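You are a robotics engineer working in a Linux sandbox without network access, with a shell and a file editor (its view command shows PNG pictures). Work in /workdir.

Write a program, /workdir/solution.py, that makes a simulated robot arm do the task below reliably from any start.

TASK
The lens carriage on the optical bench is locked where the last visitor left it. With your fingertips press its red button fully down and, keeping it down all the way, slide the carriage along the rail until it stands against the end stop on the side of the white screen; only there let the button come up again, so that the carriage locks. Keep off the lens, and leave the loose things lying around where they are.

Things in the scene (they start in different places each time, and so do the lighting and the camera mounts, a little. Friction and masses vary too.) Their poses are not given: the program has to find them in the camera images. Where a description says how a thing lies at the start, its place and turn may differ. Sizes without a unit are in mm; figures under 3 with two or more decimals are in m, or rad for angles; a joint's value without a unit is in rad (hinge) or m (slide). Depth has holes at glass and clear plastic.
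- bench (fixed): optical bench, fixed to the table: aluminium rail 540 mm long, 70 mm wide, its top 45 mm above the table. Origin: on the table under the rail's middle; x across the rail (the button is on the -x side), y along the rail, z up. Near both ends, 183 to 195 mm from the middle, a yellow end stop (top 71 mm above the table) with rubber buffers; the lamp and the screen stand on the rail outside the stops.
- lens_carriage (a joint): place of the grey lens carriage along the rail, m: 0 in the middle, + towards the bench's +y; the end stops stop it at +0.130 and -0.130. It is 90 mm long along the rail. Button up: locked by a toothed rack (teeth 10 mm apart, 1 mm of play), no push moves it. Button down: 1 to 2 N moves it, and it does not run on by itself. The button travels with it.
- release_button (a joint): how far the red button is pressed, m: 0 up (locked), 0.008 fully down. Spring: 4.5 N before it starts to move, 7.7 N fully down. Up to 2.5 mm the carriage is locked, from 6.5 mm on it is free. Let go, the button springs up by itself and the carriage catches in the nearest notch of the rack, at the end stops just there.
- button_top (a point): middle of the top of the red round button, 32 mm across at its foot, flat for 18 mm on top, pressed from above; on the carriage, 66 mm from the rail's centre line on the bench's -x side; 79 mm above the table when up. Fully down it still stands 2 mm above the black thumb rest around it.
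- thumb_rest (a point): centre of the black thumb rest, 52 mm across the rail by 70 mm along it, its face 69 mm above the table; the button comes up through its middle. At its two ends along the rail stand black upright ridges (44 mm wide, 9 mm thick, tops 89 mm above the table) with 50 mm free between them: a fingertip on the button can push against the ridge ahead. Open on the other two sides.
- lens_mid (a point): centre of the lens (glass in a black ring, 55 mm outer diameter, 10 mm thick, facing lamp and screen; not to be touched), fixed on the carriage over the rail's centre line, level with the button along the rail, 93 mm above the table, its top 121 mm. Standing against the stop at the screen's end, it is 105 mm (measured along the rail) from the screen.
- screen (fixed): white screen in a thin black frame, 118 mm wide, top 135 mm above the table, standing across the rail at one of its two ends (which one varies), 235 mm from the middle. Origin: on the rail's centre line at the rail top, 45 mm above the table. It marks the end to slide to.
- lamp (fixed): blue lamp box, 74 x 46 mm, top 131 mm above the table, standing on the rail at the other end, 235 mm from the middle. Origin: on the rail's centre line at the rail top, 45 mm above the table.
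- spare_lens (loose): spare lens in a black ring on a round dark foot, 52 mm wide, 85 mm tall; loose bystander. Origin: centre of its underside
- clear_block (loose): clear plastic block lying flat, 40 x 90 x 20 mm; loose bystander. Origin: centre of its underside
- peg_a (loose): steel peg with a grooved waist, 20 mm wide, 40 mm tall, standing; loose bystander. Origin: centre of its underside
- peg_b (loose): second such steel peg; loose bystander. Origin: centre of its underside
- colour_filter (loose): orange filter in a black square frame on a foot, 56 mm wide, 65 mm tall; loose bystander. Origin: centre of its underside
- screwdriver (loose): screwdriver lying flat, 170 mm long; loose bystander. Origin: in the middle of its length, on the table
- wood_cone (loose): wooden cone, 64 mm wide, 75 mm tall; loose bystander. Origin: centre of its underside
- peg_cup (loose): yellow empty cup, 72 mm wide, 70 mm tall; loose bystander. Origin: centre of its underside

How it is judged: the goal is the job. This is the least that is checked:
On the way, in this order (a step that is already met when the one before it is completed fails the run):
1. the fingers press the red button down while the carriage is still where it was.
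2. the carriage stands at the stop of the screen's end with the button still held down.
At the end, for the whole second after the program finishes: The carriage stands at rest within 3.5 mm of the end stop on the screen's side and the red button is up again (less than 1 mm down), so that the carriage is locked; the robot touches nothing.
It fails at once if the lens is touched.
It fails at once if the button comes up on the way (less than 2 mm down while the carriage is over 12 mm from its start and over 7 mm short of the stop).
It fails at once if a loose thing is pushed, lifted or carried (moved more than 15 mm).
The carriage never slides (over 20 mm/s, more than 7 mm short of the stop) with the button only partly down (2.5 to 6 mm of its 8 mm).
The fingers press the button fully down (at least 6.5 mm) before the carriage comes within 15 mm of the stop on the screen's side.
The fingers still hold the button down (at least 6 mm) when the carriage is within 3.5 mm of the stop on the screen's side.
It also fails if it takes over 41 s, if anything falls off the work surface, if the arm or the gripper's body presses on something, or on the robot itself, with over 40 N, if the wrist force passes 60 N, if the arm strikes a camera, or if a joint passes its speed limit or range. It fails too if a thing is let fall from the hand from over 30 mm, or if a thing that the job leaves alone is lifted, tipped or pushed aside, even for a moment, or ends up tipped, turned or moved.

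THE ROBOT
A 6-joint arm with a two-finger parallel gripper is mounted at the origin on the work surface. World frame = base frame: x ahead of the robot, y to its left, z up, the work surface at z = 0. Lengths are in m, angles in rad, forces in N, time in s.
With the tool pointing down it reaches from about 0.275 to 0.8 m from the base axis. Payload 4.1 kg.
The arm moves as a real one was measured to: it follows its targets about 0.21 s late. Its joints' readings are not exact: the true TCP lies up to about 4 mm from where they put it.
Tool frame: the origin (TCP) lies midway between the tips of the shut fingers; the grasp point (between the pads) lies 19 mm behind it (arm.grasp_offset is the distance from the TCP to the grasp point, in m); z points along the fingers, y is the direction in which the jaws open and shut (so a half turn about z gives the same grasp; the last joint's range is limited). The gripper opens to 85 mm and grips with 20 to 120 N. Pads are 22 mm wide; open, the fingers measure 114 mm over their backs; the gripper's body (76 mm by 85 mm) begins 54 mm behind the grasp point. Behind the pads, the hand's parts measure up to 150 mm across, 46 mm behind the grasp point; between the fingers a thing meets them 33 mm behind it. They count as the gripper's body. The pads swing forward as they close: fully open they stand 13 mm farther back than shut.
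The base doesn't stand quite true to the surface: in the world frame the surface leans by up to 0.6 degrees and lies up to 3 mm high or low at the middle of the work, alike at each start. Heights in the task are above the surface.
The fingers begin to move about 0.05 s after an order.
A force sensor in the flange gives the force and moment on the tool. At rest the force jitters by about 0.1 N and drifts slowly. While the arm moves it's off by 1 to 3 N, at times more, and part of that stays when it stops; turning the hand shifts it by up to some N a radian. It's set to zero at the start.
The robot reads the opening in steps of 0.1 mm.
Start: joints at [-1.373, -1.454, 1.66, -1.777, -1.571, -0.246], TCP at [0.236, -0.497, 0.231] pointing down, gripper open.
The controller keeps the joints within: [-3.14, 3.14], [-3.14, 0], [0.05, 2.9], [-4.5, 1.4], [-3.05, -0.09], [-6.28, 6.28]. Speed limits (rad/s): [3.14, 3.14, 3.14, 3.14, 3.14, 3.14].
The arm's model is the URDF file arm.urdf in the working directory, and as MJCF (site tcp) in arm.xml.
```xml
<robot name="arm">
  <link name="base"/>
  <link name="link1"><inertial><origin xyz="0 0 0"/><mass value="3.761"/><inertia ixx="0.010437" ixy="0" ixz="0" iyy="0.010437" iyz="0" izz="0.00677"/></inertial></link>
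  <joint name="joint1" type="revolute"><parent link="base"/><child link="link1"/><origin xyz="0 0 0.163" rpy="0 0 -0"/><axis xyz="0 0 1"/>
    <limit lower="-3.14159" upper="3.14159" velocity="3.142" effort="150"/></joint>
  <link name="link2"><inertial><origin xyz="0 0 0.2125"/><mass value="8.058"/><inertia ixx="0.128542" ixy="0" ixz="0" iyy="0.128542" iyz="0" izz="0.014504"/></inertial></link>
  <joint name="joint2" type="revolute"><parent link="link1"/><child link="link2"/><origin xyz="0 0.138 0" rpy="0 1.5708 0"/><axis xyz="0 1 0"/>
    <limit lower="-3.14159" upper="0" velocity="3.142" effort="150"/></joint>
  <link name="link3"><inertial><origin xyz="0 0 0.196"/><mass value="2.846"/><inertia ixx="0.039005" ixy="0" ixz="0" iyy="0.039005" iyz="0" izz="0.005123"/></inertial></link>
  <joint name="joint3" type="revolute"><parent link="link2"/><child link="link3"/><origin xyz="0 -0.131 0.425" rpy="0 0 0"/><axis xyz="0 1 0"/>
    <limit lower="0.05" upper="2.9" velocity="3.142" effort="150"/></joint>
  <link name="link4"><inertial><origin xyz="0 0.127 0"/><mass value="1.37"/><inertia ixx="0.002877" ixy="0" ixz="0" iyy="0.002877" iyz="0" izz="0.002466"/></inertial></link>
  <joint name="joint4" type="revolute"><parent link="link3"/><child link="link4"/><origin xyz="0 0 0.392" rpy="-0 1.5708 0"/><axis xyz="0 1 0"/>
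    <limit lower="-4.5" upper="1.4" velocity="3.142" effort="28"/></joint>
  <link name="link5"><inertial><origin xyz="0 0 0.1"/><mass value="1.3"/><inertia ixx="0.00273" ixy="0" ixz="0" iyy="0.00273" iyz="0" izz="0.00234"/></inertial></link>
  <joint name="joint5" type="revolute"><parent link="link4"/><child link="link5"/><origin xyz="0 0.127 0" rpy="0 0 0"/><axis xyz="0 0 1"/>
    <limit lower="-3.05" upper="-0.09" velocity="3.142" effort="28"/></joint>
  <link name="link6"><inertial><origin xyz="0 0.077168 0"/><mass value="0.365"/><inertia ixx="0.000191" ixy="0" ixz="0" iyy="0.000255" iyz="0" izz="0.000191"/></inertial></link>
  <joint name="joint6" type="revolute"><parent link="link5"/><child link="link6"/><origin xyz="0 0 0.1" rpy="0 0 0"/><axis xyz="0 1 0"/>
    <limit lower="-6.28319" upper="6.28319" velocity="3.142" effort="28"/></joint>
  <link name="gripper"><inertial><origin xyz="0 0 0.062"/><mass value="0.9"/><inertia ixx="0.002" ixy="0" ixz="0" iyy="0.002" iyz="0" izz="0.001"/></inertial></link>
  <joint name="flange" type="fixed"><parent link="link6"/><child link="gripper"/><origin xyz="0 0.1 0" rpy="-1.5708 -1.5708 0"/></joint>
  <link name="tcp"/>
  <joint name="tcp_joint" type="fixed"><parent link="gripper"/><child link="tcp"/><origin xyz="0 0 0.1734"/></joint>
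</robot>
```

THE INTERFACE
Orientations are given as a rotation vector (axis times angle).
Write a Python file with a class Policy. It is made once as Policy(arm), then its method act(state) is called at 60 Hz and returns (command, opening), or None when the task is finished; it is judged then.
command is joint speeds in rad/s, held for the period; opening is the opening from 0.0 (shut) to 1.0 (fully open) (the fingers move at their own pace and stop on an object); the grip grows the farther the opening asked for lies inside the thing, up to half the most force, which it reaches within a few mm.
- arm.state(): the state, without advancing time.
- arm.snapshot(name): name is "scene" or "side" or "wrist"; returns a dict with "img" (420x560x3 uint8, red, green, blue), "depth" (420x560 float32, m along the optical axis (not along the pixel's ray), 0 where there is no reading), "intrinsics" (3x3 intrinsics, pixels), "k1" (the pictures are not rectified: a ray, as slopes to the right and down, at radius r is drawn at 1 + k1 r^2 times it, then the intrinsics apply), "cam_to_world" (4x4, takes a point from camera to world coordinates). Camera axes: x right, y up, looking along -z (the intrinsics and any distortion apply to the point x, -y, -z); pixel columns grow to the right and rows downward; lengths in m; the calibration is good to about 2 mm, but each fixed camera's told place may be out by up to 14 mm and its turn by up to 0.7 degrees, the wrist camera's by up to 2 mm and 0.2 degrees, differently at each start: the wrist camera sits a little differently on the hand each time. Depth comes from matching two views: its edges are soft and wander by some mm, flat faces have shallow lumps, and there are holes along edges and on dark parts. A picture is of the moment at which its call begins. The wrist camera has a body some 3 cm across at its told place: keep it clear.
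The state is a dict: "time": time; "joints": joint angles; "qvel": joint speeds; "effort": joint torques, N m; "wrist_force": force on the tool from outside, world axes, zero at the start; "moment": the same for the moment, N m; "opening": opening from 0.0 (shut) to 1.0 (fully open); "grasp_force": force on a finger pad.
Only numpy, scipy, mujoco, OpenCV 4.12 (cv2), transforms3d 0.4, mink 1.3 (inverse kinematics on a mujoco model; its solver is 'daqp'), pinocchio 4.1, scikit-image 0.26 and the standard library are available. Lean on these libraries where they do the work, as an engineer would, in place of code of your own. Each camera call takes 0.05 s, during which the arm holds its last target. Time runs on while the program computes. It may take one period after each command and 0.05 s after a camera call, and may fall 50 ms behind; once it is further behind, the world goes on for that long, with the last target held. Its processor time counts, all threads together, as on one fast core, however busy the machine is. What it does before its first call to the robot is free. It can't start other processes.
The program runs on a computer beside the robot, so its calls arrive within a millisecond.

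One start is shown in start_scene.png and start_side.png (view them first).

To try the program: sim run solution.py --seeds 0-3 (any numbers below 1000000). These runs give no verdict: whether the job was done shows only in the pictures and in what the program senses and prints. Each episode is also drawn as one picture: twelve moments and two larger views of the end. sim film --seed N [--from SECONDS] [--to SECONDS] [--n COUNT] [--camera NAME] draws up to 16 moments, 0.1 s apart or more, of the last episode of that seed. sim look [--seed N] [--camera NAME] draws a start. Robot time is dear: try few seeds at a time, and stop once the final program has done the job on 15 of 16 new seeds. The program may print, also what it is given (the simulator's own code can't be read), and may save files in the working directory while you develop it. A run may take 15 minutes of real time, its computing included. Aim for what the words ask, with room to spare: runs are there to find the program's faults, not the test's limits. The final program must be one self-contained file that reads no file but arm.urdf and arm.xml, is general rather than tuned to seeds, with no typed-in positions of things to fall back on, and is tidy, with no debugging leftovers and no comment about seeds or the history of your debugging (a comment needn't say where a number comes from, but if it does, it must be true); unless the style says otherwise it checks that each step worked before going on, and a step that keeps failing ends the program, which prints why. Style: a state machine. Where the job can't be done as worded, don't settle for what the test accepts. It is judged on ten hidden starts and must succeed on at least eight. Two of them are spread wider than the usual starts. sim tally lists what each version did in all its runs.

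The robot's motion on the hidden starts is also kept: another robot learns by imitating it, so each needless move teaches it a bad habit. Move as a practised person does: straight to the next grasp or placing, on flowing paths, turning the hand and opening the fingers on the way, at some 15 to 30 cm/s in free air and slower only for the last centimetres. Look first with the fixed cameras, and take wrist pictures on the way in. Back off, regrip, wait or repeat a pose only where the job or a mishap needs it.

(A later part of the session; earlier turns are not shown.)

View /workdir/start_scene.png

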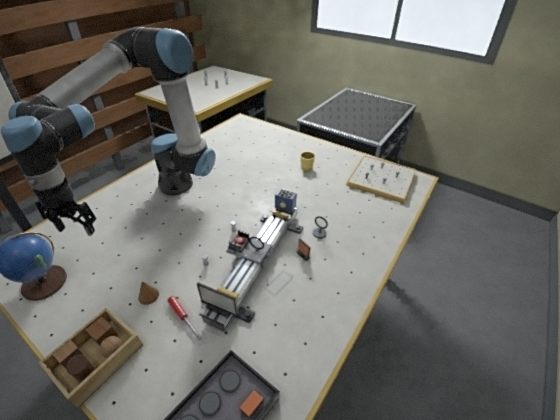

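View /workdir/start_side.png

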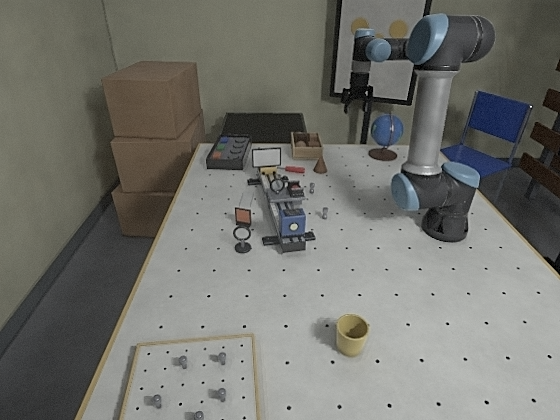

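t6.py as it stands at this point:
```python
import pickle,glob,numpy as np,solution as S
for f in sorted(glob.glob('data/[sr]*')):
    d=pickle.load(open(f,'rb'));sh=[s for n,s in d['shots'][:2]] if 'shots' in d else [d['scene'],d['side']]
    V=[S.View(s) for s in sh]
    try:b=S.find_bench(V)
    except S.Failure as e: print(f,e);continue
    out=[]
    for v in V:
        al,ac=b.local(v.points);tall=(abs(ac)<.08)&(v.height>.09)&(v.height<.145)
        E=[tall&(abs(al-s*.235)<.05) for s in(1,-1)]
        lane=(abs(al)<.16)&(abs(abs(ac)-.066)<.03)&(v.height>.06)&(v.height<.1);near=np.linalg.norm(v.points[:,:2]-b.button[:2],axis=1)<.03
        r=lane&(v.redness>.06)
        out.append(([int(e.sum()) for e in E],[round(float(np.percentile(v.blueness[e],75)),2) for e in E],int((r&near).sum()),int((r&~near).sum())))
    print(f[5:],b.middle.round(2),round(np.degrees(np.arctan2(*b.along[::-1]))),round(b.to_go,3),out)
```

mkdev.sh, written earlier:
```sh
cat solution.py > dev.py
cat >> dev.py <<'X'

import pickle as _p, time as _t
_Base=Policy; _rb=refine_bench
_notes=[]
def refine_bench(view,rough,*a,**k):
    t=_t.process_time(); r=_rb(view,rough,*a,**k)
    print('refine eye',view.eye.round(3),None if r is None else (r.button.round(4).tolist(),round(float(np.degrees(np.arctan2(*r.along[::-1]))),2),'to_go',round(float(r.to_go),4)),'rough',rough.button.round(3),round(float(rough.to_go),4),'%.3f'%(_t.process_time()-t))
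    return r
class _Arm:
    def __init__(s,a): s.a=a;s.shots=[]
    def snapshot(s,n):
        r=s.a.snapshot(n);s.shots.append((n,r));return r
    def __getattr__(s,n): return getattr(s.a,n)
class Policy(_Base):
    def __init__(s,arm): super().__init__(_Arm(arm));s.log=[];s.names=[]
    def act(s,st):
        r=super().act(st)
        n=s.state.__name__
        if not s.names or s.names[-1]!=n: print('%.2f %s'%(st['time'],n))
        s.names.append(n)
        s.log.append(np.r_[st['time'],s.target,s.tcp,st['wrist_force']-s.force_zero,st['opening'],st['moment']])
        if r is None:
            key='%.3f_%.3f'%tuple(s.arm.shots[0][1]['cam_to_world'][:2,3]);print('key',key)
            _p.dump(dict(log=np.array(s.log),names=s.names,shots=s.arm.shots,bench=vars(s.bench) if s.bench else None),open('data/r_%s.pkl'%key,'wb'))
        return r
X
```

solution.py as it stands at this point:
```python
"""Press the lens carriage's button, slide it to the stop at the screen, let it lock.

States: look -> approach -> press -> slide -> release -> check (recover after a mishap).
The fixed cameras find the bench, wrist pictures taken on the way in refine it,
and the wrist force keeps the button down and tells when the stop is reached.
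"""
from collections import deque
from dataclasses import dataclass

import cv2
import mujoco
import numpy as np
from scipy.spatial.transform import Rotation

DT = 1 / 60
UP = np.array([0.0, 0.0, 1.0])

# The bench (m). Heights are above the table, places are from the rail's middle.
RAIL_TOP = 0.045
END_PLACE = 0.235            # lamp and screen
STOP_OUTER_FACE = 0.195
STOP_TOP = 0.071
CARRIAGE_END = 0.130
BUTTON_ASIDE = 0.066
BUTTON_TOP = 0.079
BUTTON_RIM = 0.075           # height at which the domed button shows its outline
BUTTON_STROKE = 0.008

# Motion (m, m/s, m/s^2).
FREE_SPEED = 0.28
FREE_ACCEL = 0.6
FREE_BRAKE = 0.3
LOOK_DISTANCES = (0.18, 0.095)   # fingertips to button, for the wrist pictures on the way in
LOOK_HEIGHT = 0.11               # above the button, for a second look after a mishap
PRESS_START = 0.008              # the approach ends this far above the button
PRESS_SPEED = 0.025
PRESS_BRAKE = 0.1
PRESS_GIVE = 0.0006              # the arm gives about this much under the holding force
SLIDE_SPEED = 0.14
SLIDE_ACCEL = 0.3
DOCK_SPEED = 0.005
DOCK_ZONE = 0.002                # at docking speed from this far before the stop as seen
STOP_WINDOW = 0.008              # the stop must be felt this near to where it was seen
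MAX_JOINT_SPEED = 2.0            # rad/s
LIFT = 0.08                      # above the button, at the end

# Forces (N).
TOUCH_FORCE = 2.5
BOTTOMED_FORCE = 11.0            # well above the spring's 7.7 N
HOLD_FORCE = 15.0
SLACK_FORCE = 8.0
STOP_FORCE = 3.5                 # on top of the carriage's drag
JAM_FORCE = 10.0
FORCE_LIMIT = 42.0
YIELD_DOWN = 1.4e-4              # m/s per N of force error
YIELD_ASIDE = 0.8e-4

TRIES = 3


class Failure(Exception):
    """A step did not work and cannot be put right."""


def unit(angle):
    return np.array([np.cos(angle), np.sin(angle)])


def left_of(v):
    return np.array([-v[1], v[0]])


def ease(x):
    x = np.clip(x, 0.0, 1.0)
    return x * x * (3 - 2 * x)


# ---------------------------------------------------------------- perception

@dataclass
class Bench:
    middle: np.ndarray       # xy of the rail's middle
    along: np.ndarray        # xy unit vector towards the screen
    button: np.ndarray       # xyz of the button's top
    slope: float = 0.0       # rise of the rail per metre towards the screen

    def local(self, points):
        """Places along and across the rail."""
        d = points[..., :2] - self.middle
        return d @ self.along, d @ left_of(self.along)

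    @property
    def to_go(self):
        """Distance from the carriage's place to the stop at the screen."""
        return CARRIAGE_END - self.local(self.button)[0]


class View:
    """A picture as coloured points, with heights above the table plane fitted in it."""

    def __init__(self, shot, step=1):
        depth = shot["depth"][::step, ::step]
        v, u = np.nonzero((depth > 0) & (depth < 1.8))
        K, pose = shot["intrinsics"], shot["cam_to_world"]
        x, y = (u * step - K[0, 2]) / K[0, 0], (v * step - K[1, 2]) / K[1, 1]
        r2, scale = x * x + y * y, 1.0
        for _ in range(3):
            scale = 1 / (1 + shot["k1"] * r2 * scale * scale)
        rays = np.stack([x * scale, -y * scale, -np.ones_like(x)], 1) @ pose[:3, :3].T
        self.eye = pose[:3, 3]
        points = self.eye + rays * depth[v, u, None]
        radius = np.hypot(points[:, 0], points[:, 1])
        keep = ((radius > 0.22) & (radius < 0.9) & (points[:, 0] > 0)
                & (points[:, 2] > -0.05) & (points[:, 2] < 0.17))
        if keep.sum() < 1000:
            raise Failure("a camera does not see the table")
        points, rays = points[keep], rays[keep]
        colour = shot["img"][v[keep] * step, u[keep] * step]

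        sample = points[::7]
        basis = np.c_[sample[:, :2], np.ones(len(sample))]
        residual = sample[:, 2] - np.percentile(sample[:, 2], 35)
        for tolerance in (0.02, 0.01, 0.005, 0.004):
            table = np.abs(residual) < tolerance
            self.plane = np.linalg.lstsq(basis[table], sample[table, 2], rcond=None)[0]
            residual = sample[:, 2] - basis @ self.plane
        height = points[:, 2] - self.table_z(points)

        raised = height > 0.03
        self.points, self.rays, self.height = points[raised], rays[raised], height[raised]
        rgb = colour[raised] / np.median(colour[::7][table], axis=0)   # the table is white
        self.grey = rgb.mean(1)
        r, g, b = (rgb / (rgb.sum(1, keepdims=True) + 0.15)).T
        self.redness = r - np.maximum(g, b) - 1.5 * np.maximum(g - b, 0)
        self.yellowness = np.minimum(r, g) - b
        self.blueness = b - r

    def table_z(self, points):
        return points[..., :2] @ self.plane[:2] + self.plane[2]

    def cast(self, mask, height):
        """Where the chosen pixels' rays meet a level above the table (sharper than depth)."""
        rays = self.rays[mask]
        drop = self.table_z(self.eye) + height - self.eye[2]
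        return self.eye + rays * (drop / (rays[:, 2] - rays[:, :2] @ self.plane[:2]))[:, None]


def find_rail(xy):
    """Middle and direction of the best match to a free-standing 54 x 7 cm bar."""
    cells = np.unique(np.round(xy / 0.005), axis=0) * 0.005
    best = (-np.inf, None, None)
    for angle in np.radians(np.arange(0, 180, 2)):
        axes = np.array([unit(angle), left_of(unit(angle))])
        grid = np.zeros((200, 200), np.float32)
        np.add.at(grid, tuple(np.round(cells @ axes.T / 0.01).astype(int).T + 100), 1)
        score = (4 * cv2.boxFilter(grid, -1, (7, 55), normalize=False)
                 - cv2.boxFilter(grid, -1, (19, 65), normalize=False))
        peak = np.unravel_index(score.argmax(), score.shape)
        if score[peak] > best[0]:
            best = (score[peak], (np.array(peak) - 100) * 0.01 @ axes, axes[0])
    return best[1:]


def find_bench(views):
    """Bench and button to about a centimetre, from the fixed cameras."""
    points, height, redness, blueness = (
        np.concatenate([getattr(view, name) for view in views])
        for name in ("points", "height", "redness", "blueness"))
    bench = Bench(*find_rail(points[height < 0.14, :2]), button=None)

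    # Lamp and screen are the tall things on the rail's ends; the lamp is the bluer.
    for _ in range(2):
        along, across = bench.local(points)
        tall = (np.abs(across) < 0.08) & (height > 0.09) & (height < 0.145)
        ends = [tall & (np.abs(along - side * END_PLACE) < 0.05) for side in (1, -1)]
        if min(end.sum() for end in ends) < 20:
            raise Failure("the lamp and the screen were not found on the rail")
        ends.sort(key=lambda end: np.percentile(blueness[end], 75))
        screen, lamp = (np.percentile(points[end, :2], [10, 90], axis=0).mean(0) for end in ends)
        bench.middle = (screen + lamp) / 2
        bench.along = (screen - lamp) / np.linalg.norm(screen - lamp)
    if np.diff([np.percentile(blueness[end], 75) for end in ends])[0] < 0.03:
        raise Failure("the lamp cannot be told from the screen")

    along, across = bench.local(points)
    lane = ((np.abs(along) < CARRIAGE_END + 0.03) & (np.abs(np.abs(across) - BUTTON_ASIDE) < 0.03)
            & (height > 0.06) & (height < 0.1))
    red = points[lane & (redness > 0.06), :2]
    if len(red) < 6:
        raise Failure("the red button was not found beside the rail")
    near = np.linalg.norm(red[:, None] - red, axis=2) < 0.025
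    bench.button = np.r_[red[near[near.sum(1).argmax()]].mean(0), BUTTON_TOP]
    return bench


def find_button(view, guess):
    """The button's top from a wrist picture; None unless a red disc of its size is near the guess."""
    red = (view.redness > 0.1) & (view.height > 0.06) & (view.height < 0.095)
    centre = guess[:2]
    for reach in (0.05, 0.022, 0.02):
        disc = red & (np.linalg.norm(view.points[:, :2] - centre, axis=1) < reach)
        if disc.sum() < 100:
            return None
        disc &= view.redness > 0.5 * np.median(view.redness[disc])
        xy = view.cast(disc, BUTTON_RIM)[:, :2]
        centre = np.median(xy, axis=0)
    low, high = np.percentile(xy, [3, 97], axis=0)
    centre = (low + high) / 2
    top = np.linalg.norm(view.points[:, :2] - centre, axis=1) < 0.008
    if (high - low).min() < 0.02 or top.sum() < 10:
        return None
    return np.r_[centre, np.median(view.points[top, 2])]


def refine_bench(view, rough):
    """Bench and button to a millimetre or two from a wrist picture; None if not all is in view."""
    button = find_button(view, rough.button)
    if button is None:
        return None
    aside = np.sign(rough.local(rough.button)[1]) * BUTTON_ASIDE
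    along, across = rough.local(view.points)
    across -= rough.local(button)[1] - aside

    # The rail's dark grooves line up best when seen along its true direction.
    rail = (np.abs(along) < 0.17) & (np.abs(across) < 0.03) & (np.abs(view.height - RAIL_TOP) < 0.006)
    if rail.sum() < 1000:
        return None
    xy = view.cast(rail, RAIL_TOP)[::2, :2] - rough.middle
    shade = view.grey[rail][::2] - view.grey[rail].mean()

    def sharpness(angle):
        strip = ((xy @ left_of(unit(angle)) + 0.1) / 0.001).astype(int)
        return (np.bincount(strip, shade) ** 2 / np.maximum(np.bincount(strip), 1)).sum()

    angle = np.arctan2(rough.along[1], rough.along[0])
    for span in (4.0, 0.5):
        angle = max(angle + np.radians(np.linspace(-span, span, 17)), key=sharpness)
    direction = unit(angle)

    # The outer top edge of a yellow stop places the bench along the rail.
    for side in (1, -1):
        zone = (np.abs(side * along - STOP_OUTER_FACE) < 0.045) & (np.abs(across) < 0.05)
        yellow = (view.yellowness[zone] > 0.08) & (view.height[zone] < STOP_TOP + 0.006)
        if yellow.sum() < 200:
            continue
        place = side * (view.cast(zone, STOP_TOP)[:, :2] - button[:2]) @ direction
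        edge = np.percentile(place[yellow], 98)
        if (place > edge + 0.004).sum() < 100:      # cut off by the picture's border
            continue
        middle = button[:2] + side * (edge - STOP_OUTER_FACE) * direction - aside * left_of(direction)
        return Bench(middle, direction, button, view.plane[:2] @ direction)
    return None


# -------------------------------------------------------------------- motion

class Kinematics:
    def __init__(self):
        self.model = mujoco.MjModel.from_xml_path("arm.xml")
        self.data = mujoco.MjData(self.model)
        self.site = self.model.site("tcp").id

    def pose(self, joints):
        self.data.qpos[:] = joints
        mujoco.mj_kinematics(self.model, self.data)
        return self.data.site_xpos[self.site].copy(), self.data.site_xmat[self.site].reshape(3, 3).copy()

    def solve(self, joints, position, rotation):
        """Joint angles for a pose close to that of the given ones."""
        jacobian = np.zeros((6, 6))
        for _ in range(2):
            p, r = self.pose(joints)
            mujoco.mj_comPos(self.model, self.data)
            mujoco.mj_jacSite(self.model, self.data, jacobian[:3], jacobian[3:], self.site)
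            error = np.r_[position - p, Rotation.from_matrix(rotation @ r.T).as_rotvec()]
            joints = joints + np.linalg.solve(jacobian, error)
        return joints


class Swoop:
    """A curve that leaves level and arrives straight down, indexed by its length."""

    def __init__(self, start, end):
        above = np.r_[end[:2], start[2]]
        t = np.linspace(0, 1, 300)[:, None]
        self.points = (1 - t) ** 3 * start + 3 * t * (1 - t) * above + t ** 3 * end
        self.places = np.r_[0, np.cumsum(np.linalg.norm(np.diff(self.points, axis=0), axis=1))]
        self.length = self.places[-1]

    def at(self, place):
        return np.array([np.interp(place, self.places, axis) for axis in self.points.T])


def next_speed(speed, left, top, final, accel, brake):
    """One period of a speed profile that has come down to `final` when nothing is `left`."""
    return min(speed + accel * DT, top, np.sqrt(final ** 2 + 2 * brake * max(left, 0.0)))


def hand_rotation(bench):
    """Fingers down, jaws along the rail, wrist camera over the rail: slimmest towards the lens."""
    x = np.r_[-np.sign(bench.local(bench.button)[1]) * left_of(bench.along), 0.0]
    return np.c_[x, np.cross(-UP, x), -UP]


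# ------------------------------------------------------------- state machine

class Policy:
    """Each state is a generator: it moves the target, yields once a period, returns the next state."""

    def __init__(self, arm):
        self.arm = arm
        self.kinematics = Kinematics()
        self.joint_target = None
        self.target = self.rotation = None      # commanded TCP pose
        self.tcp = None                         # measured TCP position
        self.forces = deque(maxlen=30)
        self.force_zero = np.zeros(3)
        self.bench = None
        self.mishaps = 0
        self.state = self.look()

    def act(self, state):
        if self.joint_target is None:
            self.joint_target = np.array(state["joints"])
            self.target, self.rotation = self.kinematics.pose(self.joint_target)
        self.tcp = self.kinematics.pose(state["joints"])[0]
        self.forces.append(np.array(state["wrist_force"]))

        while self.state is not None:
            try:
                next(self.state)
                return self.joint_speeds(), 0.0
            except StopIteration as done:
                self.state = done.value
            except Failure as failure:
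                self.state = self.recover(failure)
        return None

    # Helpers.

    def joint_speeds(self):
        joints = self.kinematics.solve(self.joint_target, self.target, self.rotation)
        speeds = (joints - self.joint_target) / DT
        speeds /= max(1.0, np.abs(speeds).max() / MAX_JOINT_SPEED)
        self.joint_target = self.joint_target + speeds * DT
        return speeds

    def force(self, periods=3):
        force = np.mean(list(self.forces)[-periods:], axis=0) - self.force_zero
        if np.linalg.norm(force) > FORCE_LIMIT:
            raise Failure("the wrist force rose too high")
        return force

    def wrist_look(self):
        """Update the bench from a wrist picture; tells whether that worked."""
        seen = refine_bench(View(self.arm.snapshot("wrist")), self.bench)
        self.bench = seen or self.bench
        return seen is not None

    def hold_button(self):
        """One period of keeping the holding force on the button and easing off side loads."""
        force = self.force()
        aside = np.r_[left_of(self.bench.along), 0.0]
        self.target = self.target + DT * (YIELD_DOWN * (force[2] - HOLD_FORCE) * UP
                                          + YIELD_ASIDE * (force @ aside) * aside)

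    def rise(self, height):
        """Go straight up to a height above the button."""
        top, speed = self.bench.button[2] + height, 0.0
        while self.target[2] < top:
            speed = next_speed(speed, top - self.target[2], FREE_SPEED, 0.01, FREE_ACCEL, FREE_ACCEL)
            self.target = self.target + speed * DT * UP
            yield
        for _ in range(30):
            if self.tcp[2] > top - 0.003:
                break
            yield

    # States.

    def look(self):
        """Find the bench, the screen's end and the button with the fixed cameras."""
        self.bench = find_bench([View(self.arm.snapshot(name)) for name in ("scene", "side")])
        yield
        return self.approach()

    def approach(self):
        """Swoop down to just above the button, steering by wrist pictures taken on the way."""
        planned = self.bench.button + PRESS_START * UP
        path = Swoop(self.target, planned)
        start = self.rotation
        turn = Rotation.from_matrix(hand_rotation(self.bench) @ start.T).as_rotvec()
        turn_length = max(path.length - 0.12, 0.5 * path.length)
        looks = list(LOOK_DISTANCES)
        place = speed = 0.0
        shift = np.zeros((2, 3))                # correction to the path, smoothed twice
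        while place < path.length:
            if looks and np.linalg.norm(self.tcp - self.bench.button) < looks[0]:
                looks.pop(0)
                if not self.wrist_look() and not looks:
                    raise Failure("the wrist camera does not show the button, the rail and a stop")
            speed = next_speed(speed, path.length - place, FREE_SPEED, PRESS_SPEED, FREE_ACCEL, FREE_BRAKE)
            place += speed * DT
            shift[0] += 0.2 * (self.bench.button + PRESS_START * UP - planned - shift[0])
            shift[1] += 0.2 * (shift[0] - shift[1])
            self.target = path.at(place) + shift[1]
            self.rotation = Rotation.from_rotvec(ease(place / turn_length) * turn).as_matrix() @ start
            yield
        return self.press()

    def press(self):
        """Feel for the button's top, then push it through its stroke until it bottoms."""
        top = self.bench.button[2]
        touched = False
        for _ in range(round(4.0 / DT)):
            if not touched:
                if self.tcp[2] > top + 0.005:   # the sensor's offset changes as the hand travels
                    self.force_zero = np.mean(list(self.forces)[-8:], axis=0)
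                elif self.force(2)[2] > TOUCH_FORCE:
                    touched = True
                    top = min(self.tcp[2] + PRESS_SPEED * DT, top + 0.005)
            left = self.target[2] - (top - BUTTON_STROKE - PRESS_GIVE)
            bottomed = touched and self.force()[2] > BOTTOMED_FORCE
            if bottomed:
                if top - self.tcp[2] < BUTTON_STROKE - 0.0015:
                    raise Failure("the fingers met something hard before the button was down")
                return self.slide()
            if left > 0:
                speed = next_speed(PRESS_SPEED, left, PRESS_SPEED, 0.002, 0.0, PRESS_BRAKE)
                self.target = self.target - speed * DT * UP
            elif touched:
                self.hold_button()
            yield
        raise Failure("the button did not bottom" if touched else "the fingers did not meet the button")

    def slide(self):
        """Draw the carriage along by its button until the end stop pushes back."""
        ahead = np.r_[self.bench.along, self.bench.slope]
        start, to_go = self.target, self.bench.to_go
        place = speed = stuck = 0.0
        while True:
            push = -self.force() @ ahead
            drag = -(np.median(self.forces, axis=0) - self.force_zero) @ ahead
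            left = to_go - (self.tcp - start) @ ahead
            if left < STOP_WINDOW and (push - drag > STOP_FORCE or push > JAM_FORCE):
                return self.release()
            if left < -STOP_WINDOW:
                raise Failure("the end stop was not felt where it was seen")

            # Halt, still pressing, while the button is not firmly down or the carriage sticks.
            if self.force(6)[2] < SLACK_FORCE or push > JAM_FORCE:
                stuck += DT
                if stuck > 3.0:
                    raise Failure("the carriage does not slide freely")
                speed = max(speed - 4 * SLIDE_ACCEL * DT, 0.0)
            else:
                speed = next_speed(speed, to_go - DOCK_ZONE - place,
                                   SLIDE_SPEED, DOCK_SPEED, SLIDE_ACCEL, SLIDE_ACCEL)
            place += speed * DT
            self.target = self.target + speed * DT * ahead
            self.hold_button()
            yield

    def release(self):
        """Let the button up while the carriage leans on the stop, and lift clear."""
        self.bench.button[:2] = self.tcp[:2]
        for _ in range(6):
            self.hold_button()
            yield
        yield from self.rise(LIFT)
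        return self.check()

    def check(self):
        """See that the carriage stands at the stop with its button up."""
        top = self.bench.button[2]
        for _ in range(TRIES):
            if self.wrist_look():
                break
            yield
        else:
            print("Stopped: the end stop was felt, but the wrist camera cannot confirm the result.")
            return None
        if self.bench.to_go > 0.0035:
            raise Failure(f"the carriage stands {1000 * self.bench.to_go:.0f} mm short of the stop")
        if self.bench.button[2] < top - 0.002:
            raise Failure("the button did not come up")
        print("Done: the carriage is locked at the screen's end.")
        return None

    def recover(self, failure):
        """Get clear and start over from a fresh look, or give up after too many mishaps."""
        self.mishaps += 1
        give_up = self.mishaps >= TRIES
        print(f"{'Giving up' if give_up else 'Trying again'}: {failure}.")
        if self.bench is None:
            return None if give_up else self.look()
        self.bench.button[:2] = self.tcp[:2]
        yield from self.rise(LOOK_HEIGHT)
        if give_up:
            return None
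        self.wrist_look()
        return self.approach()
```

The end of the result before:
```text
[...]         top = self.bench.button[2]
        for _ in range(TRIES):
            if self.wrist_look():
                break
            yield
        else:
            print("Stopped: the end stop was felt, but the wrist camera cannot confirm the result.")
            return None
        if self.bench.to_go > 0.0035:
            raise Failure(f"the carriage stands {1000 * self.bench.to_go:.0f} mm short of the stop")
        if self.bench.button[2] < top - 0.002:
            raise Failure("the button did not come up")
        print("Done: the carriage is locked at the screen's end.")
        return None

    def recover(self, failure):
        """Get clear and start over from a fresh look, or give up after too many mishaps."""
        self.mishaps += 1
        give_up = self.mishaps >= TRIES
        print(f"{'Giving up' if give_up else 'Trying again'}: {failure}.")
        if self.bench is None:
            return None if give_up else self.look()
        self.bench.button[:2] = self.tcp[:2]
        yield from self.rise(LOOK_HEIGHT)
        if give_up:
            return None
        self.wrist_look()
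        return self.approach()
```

```bash
cd /workdir; python3 - <<'E'
s=open('solution.py').read()
def rep(a,b):
    global s
    assert s.count(a)==1,a
    s=s.replace(a,b)
rep('"""A step did not work and cannot be put right."""','"""A step did not work."""')
rep('def __init__(self, shot, step=1):\n        depth = shot["depth"][::step, ::step]','def __init__(self, shot):\n        depth = shot["depth"]')
rep('(u * step - K[0, 2]) / K[0, 0], (v * step - K[1, 2])','(u - K[0, 2]) / K[0, 0], (v - K[1, 2])')
rep('[v[keep] * step, u[keep] * step]','[v[keep], u[keep]]')
rep('''    red = points[lane & (redness > 0.06), :2]
    if len(red) < 6:
        raise Failure("the red button was not found beside the rail")
    near = np.linalg.norm(red[:, None] - red, axis=2) < 0.025
    bench.button = np.r_[red[near[near.sum(1).argmax()]].mean(0), BUTTON_TOP]
''','''    red = lane & (redness > 0.06)
    if red.sum() < 6:
        raise Failure("the red button was not found beside the rail")
    xy = points[red, :2]
    weights = (np.linalg.norm(xy[:, None] - xy, axis=2) < 0.025) * redness[red] ** 2
    bench.button = np.r_[np.average(xy, axis=0, weights=weights[weights.sum(1).argmax()]), BUTTON_TOP]
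''')
rep('''towards the screen

    def local''','''towards the screen
    pressed: float = 0.0     # how far the button is down

    def local''')
rep('''        return Bench(middle, direction, button, view.plane[:2] @ direction)''','''        pressed = view.table_z(button) + BUTTON_TOP - button[2]
        return Bench(middle, direction, button, view.plane[:2] @ direction, pressed)''')
rep("BUTTON_STROKE = 0.008\n","BUTTON_STROKE = 0.008\nRACK_PITCH = 0.010\n")
rep("SLACK_FORCE = 8.0\n","SLACK_FORCE = 8.0                # below this the button may be on its way up\n")
rep("YIELD_ASIDE = 0.8e-4\n","YIELD_ASIDE = 0.8e-4             # m/s per N of side load\n")
rep("# the stop must be felt this near to where it was seen","# the stop is felt for this far either side of where it was seen")
rep('''            bottomed = touched and self.force()[2] > BOTTOMED_FORCE
            if bottomed:''','''            if touched and self.force()[2] > BOTTOMED_FORCE:''')
rep('''            if left < STOP_WINDOW and (push - drag > STOP_FORCE or push > JAM_FORCE):
                return self.release()
            if left < -STOP_WINDOW:
                raise Failure("the end stop was not felt where it was seen")
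''','''            self.bench.button[:2] = self.tcp[:2]
            if left < STOP_WINDOW and (push - drag > STOP_FORCE or push > JAM_FORCE):
                return self.release()
            if left < -STOP_WINDOW:
                print("The fingers went past the stop's place without feeling it; the camera must tell.")
                return self.release()
''')
rep('''        self.bench.button[:2] = self.tcp[:2]
        for _ in range(6):''','''        for _ in range(6):''')
rep('''        top = self.bench.button[2]
        for _ in range(TRIES):''','''        for _ in range(TRIES):''')
rep('"Stopped: the end stop was felt, but the wrist camera cannot confirm the result."','"Giving up: the slide is over, but the wrist camera cannot confirm the result."')
rep("self.bench.to_go > 0.0035:","self.bench.to_go > RACK_PITCH / 2:   # it locks at the stop or a whole notch short")
rep("self.bench.button[2] < top - 0.002:","self.bench.pressed > 0.0015:")
rep('''print("Done: the carriage is locked at the screen's end.")''','''print(f"Done: the carriage is seen {1000 * abs(self.bench.to_go):.1f} mm from the stop at the screen, "
              f"its button {1000 * abs(self.bench.pressed):.1f} mm from fully up.")''')
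rep('''        self.bench.button[:2] = self.tcp[:2]
        yield from self.rise(LOOK_HEIGHT)
        if give_up:
            return None
        self.wrist_look()
        return self.approach()''','''        yield from self.rise(LOOK_HEIGHT)
        return None if give_up else self.approach()''')
rep("Get clear and start over from a fresh look, or","Get clear and start over, or")
open('solution.py','w').write(s)
E
python3 t6.py | cut -c1-50; sh mkdev.sh; cp dev.py fault.py; cat >> fault.py <<'E'
_rb2=refine_bench;_n=[0]
def refine_bench(v,r):
    _n[0]+=1
    return None if _n[0]<=2 else _rb2(v,r)
E
sim run fault.py --seeds 12
```

```text
r_1.003_-0.690.pkl [ 0.53 -0.1 ] 46 0.178 [([140, 
r_1.012_-0.696.pkl [ 0.59 -0.05] -97 0.159 [([273,
r_1.012_-0.697.pkl [0.55 0.03] 115 0.07 [([249, 42
r_1.016_-0.727.pkl [ 0.52 -0.03] -66 0.166 [([360,
r_1.026_-0.696.pkl [0.57 0.06] -83 0.168 [([309, 2
r_1.047_-0.704.pkl [0.6  0.12] 96 0.171 [([213, 38
s0.pkl [ 0.52 -0.06] -98 0.059 [([215, 239], [0.0,
s1.pkl [ 0.52 -0.03] -66 0.166 [([360, 211], [-0.0
s2.pkl [ 0.53 -0.01] -98 0.141 [([236, 236], [-0.0
s3.pkl [0.57 0.06] -83 0.168 [([309, 234], [-0.01,
s4.pkl [ 0.52 -0.08] 95 0.079 [([253, 439], [-0.01
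s5.pkl [0.56 0.1 ] 96 0.074 [([215, 386], [-0.02, 
s6.pkl [ 0.57 -0.02] -94 0.125 [([268, 257], [-0.0
s7.pkl [0.52 0.09] -95 0.157 [([215, 220], [-0.0, 
seed 12: ran (9.68 s)
  peaks (forces smoothed over 0.04 s; joint_speed as a share of its limit): {'wrist_N': 22.02, 'joint_speed': 0.21}
  printed:
    0.00 look
    0.12 approach
    Trying again: the wrist camera does not show the button, the rail and a stop.
    2.47 recover
    refine eye [ 0.542 -0.044  0.33 ] ([0.4562, -0.0322, 0.0812], -88.69, 'to_go', 0.0994) rough [ 0.466 -0.041  0.079] 0.0909 0.012
    3.32 approach
    refine eye [ 0.536 -0.038  0.318] ([0.456, -0.0325, 0.0811], -88.69, 'to_go', 0.0994) rough [ 0.456 -0.032  0.081] 0.0994 0.008
    4.33 press
    5.53 slide
    7.27 release
    refine eye [ 0.534 -0.136  0.302] ([0.4584, -0.132, 0.081], -88.56, 'to_go', 0.0002) rough [ 0.458 -0.132  0.081] -0.0002 0.008
    Done: the carriage is seen 0.2 mm from the stop at the screen, its button 0.1 mm from fully up.
    8.33 end
    key 1.014_-0.696
seed 12 drawn, picture: /workdir/pics/film_21_12.png
1 run
```

```bash
cd /workdir; python3 - <<'E'
s=open('solution.py').read()
a=s.index("    red = lane & (redness");b=s.index("    return bench\n")
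s=s[:a]+'''    red = points[lane & (redness > 0.06), :2]
    if len(red) < 6:
        raise Failure("the red button was not found beside the rail")
    near = np.linalg.norm(red[:, None] - red, axis=2) < 0.025
    bench.button = np.r_[red[near[near.sum(1).argmax()]].mean(0), BUTTON_TOP]
'''+s[b:]
open('solution.py','w').write(s)
E
sim run solution.py --seeds 100-107
```

```text
seed 100: ran (8.75 s)
  peaks (forces smoothed over 0.04 s; joint_speed as a share of its limit): {'wrist_N': 24.27, 'joint_speed': 0.21}
  printed:
    Done: the carriage is seen 0.4 mm from the stop at the screen, its button 0.3 mm from fully up.
seed 101: ran (7.97 s)
  peaks (forces smoothed over 0.04 s; joint_speed as a share of its limit): {'wrist_N': 24.74, 'joint_speed': 0.26}
  printed:
    Done: the carriage is seen 0.5 mm from the stop at the screen, its button 0.2 mm from fully up.
seed 102: ran (8.22 s)
  peaks (forces smoothed over 0.04 s; joint_speed as a share of its limit): {'wrist_N': 24.9, 'joint_speed': 0.22}
  printed:
    Done: the carriage is seen 0.4 mm from the stop at the screen, its button 0.3 mm from fully up.
seed 103: ran (8.72 s)
  peaks (forces smoothed over 0.04 s; joint_speed as a share of its limit): {'wrist_N': 20.75, 'joint_speed': 0.21}
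  printed:
    Done: the carriage is seen 1.9 mm from the stop at the screen, its button 0.3 mm from fully up.
seed 104: ran (9.12 s)
  peaks (forces smoothed over 0.04 s; joint_speed as a share of its limit): {'wrist_N': 18.1, 'joint_speed': 0.2}
  printed:
    Done: the carriage is seen 1.9 mm from the stop at the screen, its button 0.1 mm from fully up.
seed 105: ran (8.78 s)
  peaks (forces smoothed over 0.04 s; joint_speed as a share of its limit): {'wrist_N': 20.5, 'joint_speed': 0.2}
  printed:
    Done: the carriage is seen 0.2 mm from the stop at the screen, its button 0.2 mm from fully up.
seed 106: ran (8.95 s)
  peaks (forces smoothed over 0.04 s; joint_speed as a share of its limit): {'wrist_N': 17.35, 'joint_speed': 0.19}
  printed:
    Done: the carriage is seen 0.1 mm from the stop at the screen, its button 0.1 mm from fully up.
seed 107: ran (8.38 s)
  peaks (forces smoothed over 0.04 s; joint_speed as a share of its limit): {'wrist_N': 21.84, 'joint_speed': 0.21}
  printed:
    Done: the carriage is seen 0.1 mm from the stop at the screen, its button 0.2 mm from fully up.
seed 100 drawn, picture: /workdir/pics/film_29_100.png
seed 101 drawn, picture: /workdir/pics/film_29_101.png
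seed 102 drawn, picture: /workdir/pics/film_29_102.png
seed 103 drawn, picture: /workdir/pics/film_29_103.png
seed 104 drawn, picture: /workdir/pics/film_29_104.png
seed 105 drawn, picture: /workdir/pics/film_29_105.png
seed 106 drawn, picture: /workdir/pics/film_29_106.png
seed 107 drawn, picture: /workdir/pics/film_29_107.png
8 run
```

```bash
cd /workdir; sim run solution.py --seeds 108-115 | grep -v drawn; python3 - <<'E'
import cv2,glob,numpy as np
for nm,rg in(('a',range(100,108)),('b',range(108,116))):
    t=[]
    for s in rg:
        im=cv2.imread(glob.glob(f'pics/film_*_{s}.png')[0]);e=cv2.resize(im[675:],None,fx=.8,fy=.8,interpolation=cv2.INTER_AREA);cv2.putText(e,str(s),(5,40),0,.8,(0,0,255),2);t.append(e)
    cv2.imwrite(f'pics/end_{nm}.png',np.vstack([np.hstack(t[i:i+2]) for i in range(0,8,2)]))
E
```

View /workdir/pics/end_a.png

View /workdir/pics/end_b.png

```text
seed 108: ran (8.2 s)
  peaks (forces smoothed over 0.04 s; joint_speed as a share of its limit): {'wrist_N': 20.78, 'joint_speed': 0.18}
  printed:
    Done: the carriage is seen 1.3 mm from the stop at the screen, its button 0.1 mm from fully up.
seed 109: ran (9.53 s)
  peaks (forces smoothed over 0.04 s; joint_speed as a share of its limit): {'wrist_N': 20.58, 'joint_speed': 0.2}
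  printed:
    Done: the carriage is seen 0.4 mm from the stop at the screen, its button 0.1 mm from fully up.
seed 110: ran (9.08 s)
  peaks (forces smoothed over 0.04 s; joint_speed as a share of its limit): {'wrist_N': 19.64, 'joint_speed': 0.21}
  printed:
    Done: the carriage is seen 0.1 mm from the stop at the screen, its button 0.1 mm from fully up.
seed 111: ran (8.72 s)
  peaks (forces smoothed over 0.04 s; joint_speed as a share of its limit): {'wrist_N': 18.52, 'joint_speed': 0.18}
  printed:
    Done: the carriage is seen 1.3 mm from the stop at the screen, its button 0.2 mm from fully up.
seed 112: ran (8.67 s)
  peaks (forces smoothed over 0.04 s; joint_speed as a share of its limit): {'wrist_N': 21.43, 'joint_speed': 0.21}
  printed:
    Done: the carriage is seen 1.5 mm from the stop at the screen, its button 0.1 mm from fully up.
seed 113: ran (8.15 s)
  peaks (forces smoothed over 0.04 s; joint_speed as a share of its limit): {'wrist_N': 22.11, 'joint_speed': 0.2}
  printed:
    Done: the carriage is seen 0.0 mm from the stop at the screen, its button 0.4 mm from fully up.
seed 114: ran (8.48 s)
  peaks (forces smoothed over 0.04 s; joint_speed as a share of its limit): {'wrist_N': 20.79, 'joint_speed': 0.19}
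  printed:
    Done: the carriage is seen 0.1 mm from the stop at the screen, its button 0.2 mm from fully up.
seed 115: ran (7.62 s)
  peaks (forces smoothed over 0.04 s; joint_speed as a share of its limit): {'wrist_N': 23.13, 'joint_speed': 0.19}
  printed:
    Done: the carriage is seen 0.0 mm from the stop at the screen, its button 0.5 mm from fully up.
8 run
```

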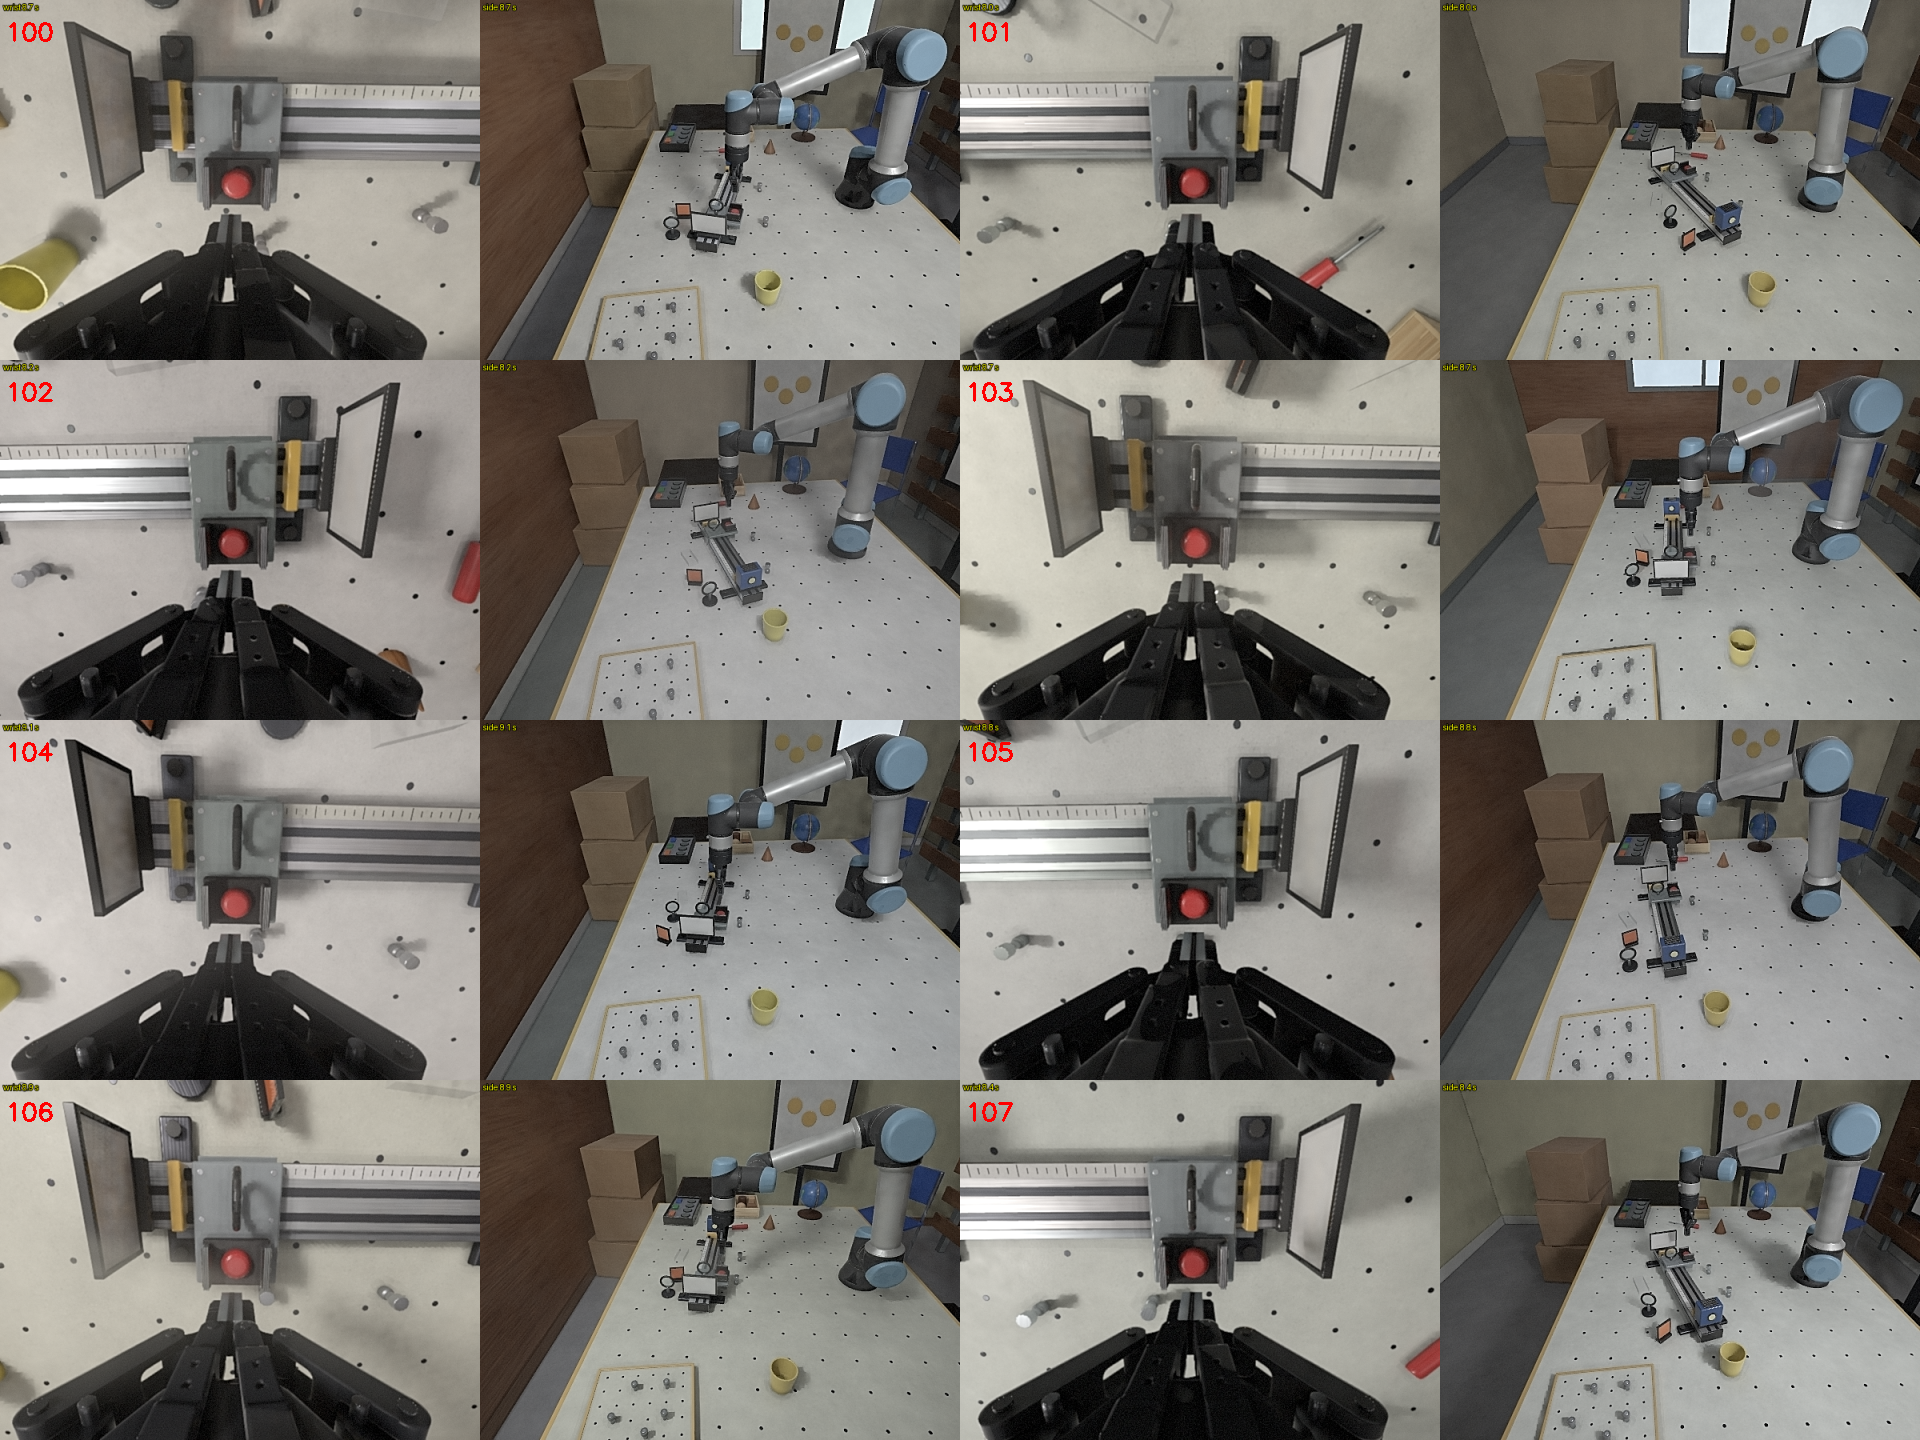

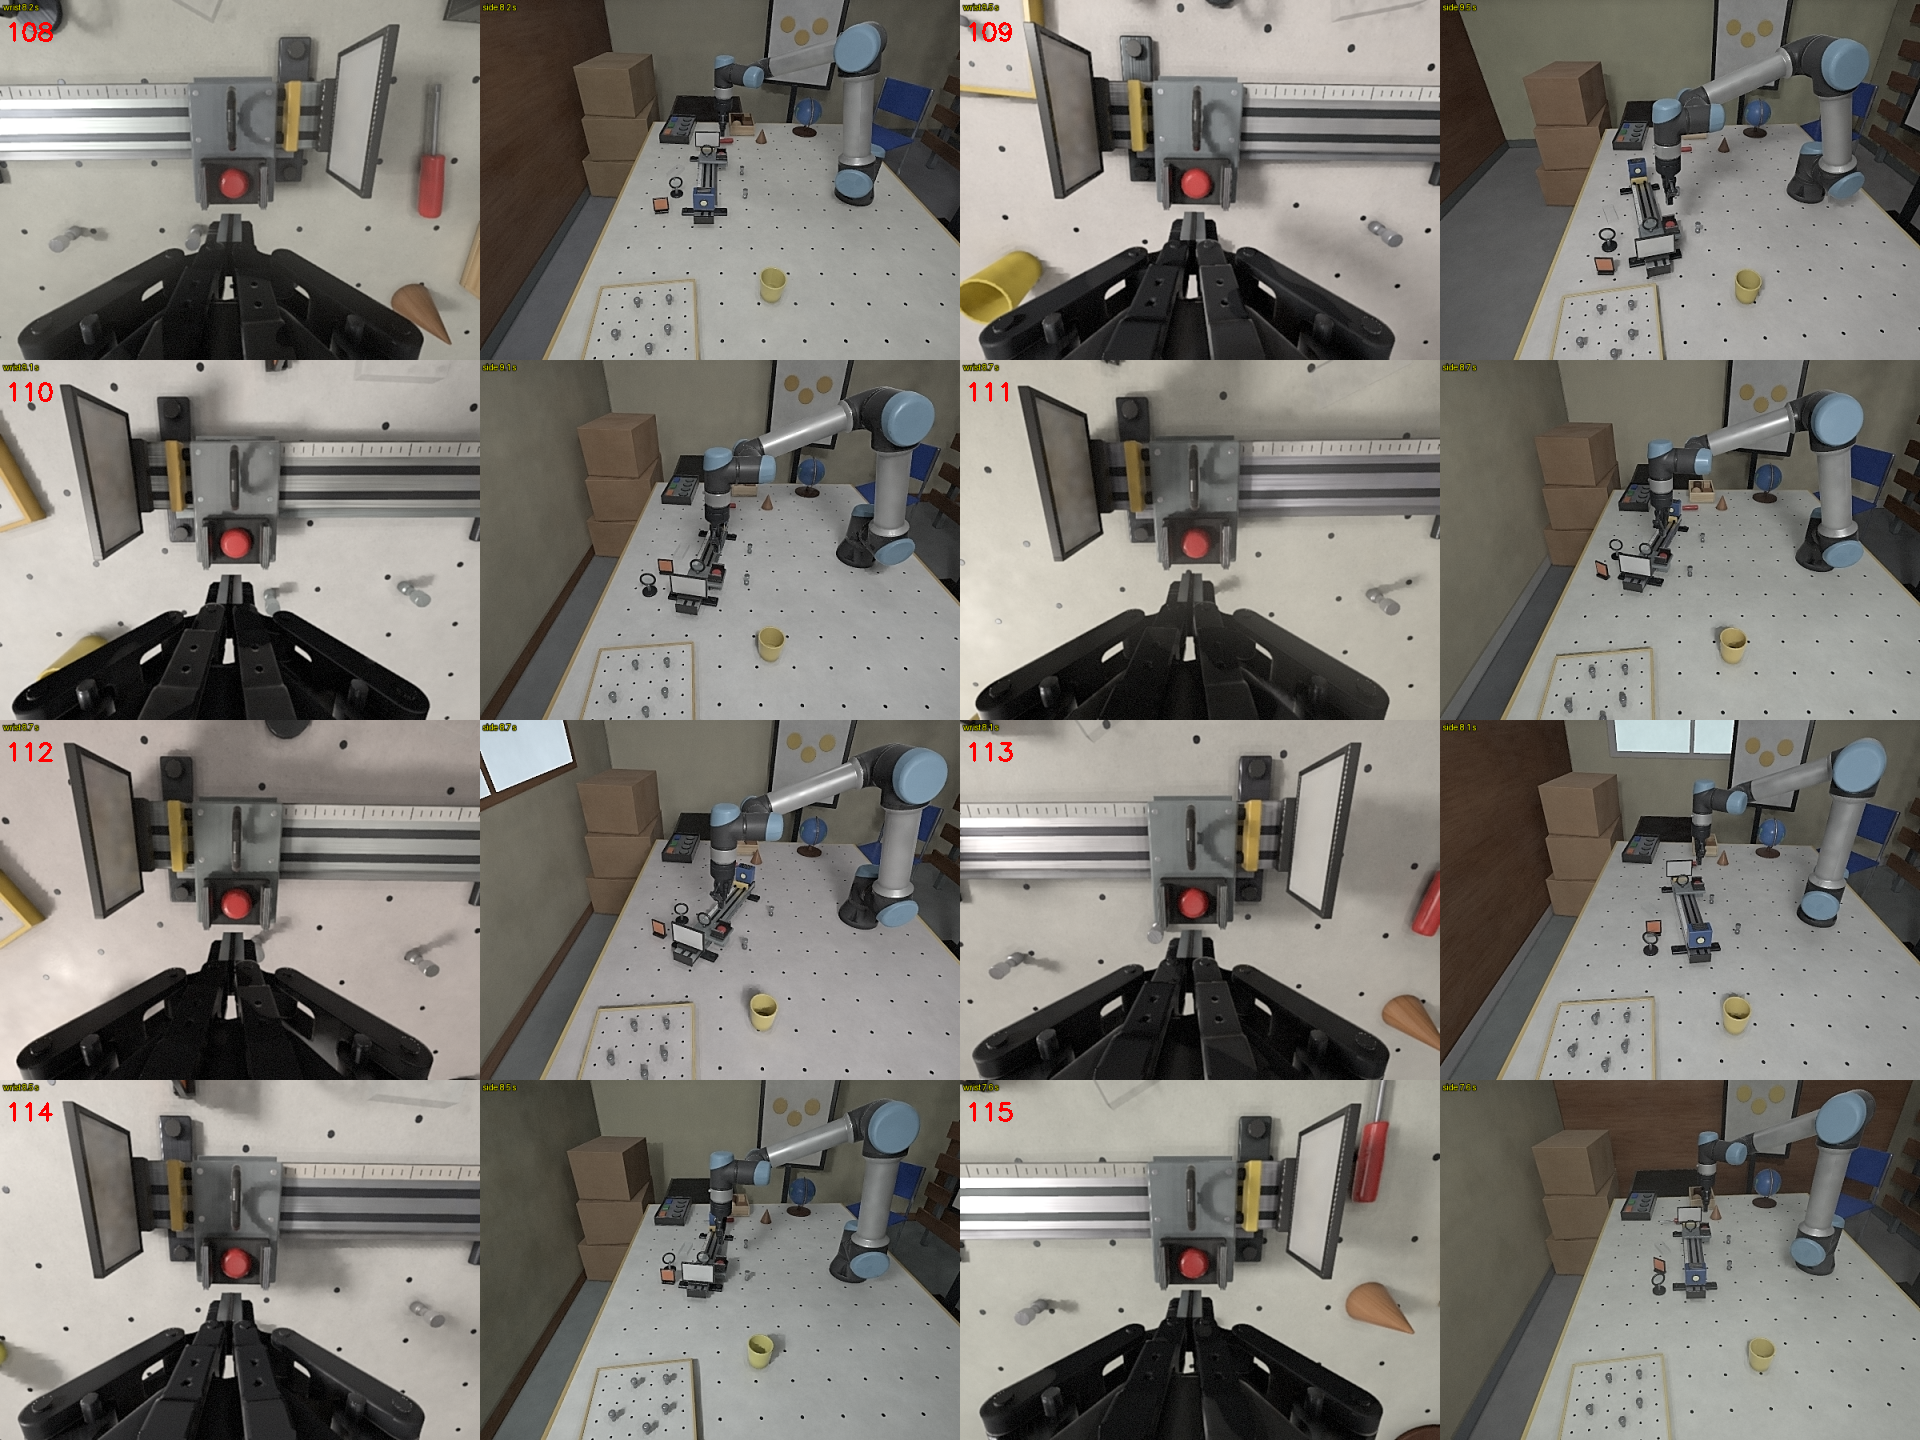

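```bash
cd /workdir; rm -rf cap.py coarse.py exp1.py dev.py fault.py mkdev.sh plot.py t[1-6].py vis.py data __pycache__; sim tally; ls
```

```text
version 1, cap.py: 8 runs, on seeds 0-7; peak wrist force 0 N, highest fall 0 mm, largest shift of a thing to be left alone 0 mm
version 2, exp1.py: 2 runs, on seeds 0-1; peak wrist force 1 N, highest fall 0 mm, largest shift of a thing to be left alone 0 mm
version 3, dev.py: 2 runs, on seeds 1-2; peak wrist force 58 N, highest fall 0 mm, largest shift of a thing to be left alone 0 mm
version 4, dev.py: 4 runs, on seeds 2-5; peak wrist force 23 N, highest fall 0 mm, largest shift of a thing to be left alone 0 mm
version 5, dev.py: 4 runs, on seeds 8-11; peak wrist force 24 N, highest fall 0 mm, largest shift of a thing to be left alone 0 mm
version 6, fault.py: 1 runs, on seeds 12; peak wrist force 22 N, highest fall 0 mm, largest shift of a thing to be left alone 0 mm
version 7, solution.py as it stands: 16 runs, on seeds 100-115; peak wrist force 25 N, highest fall 0 mm, largest shift of a thing to be left alone 0 mm
arm.urdf
arm.xml
pics
solution.py
start_scene.png
start_side.png
```

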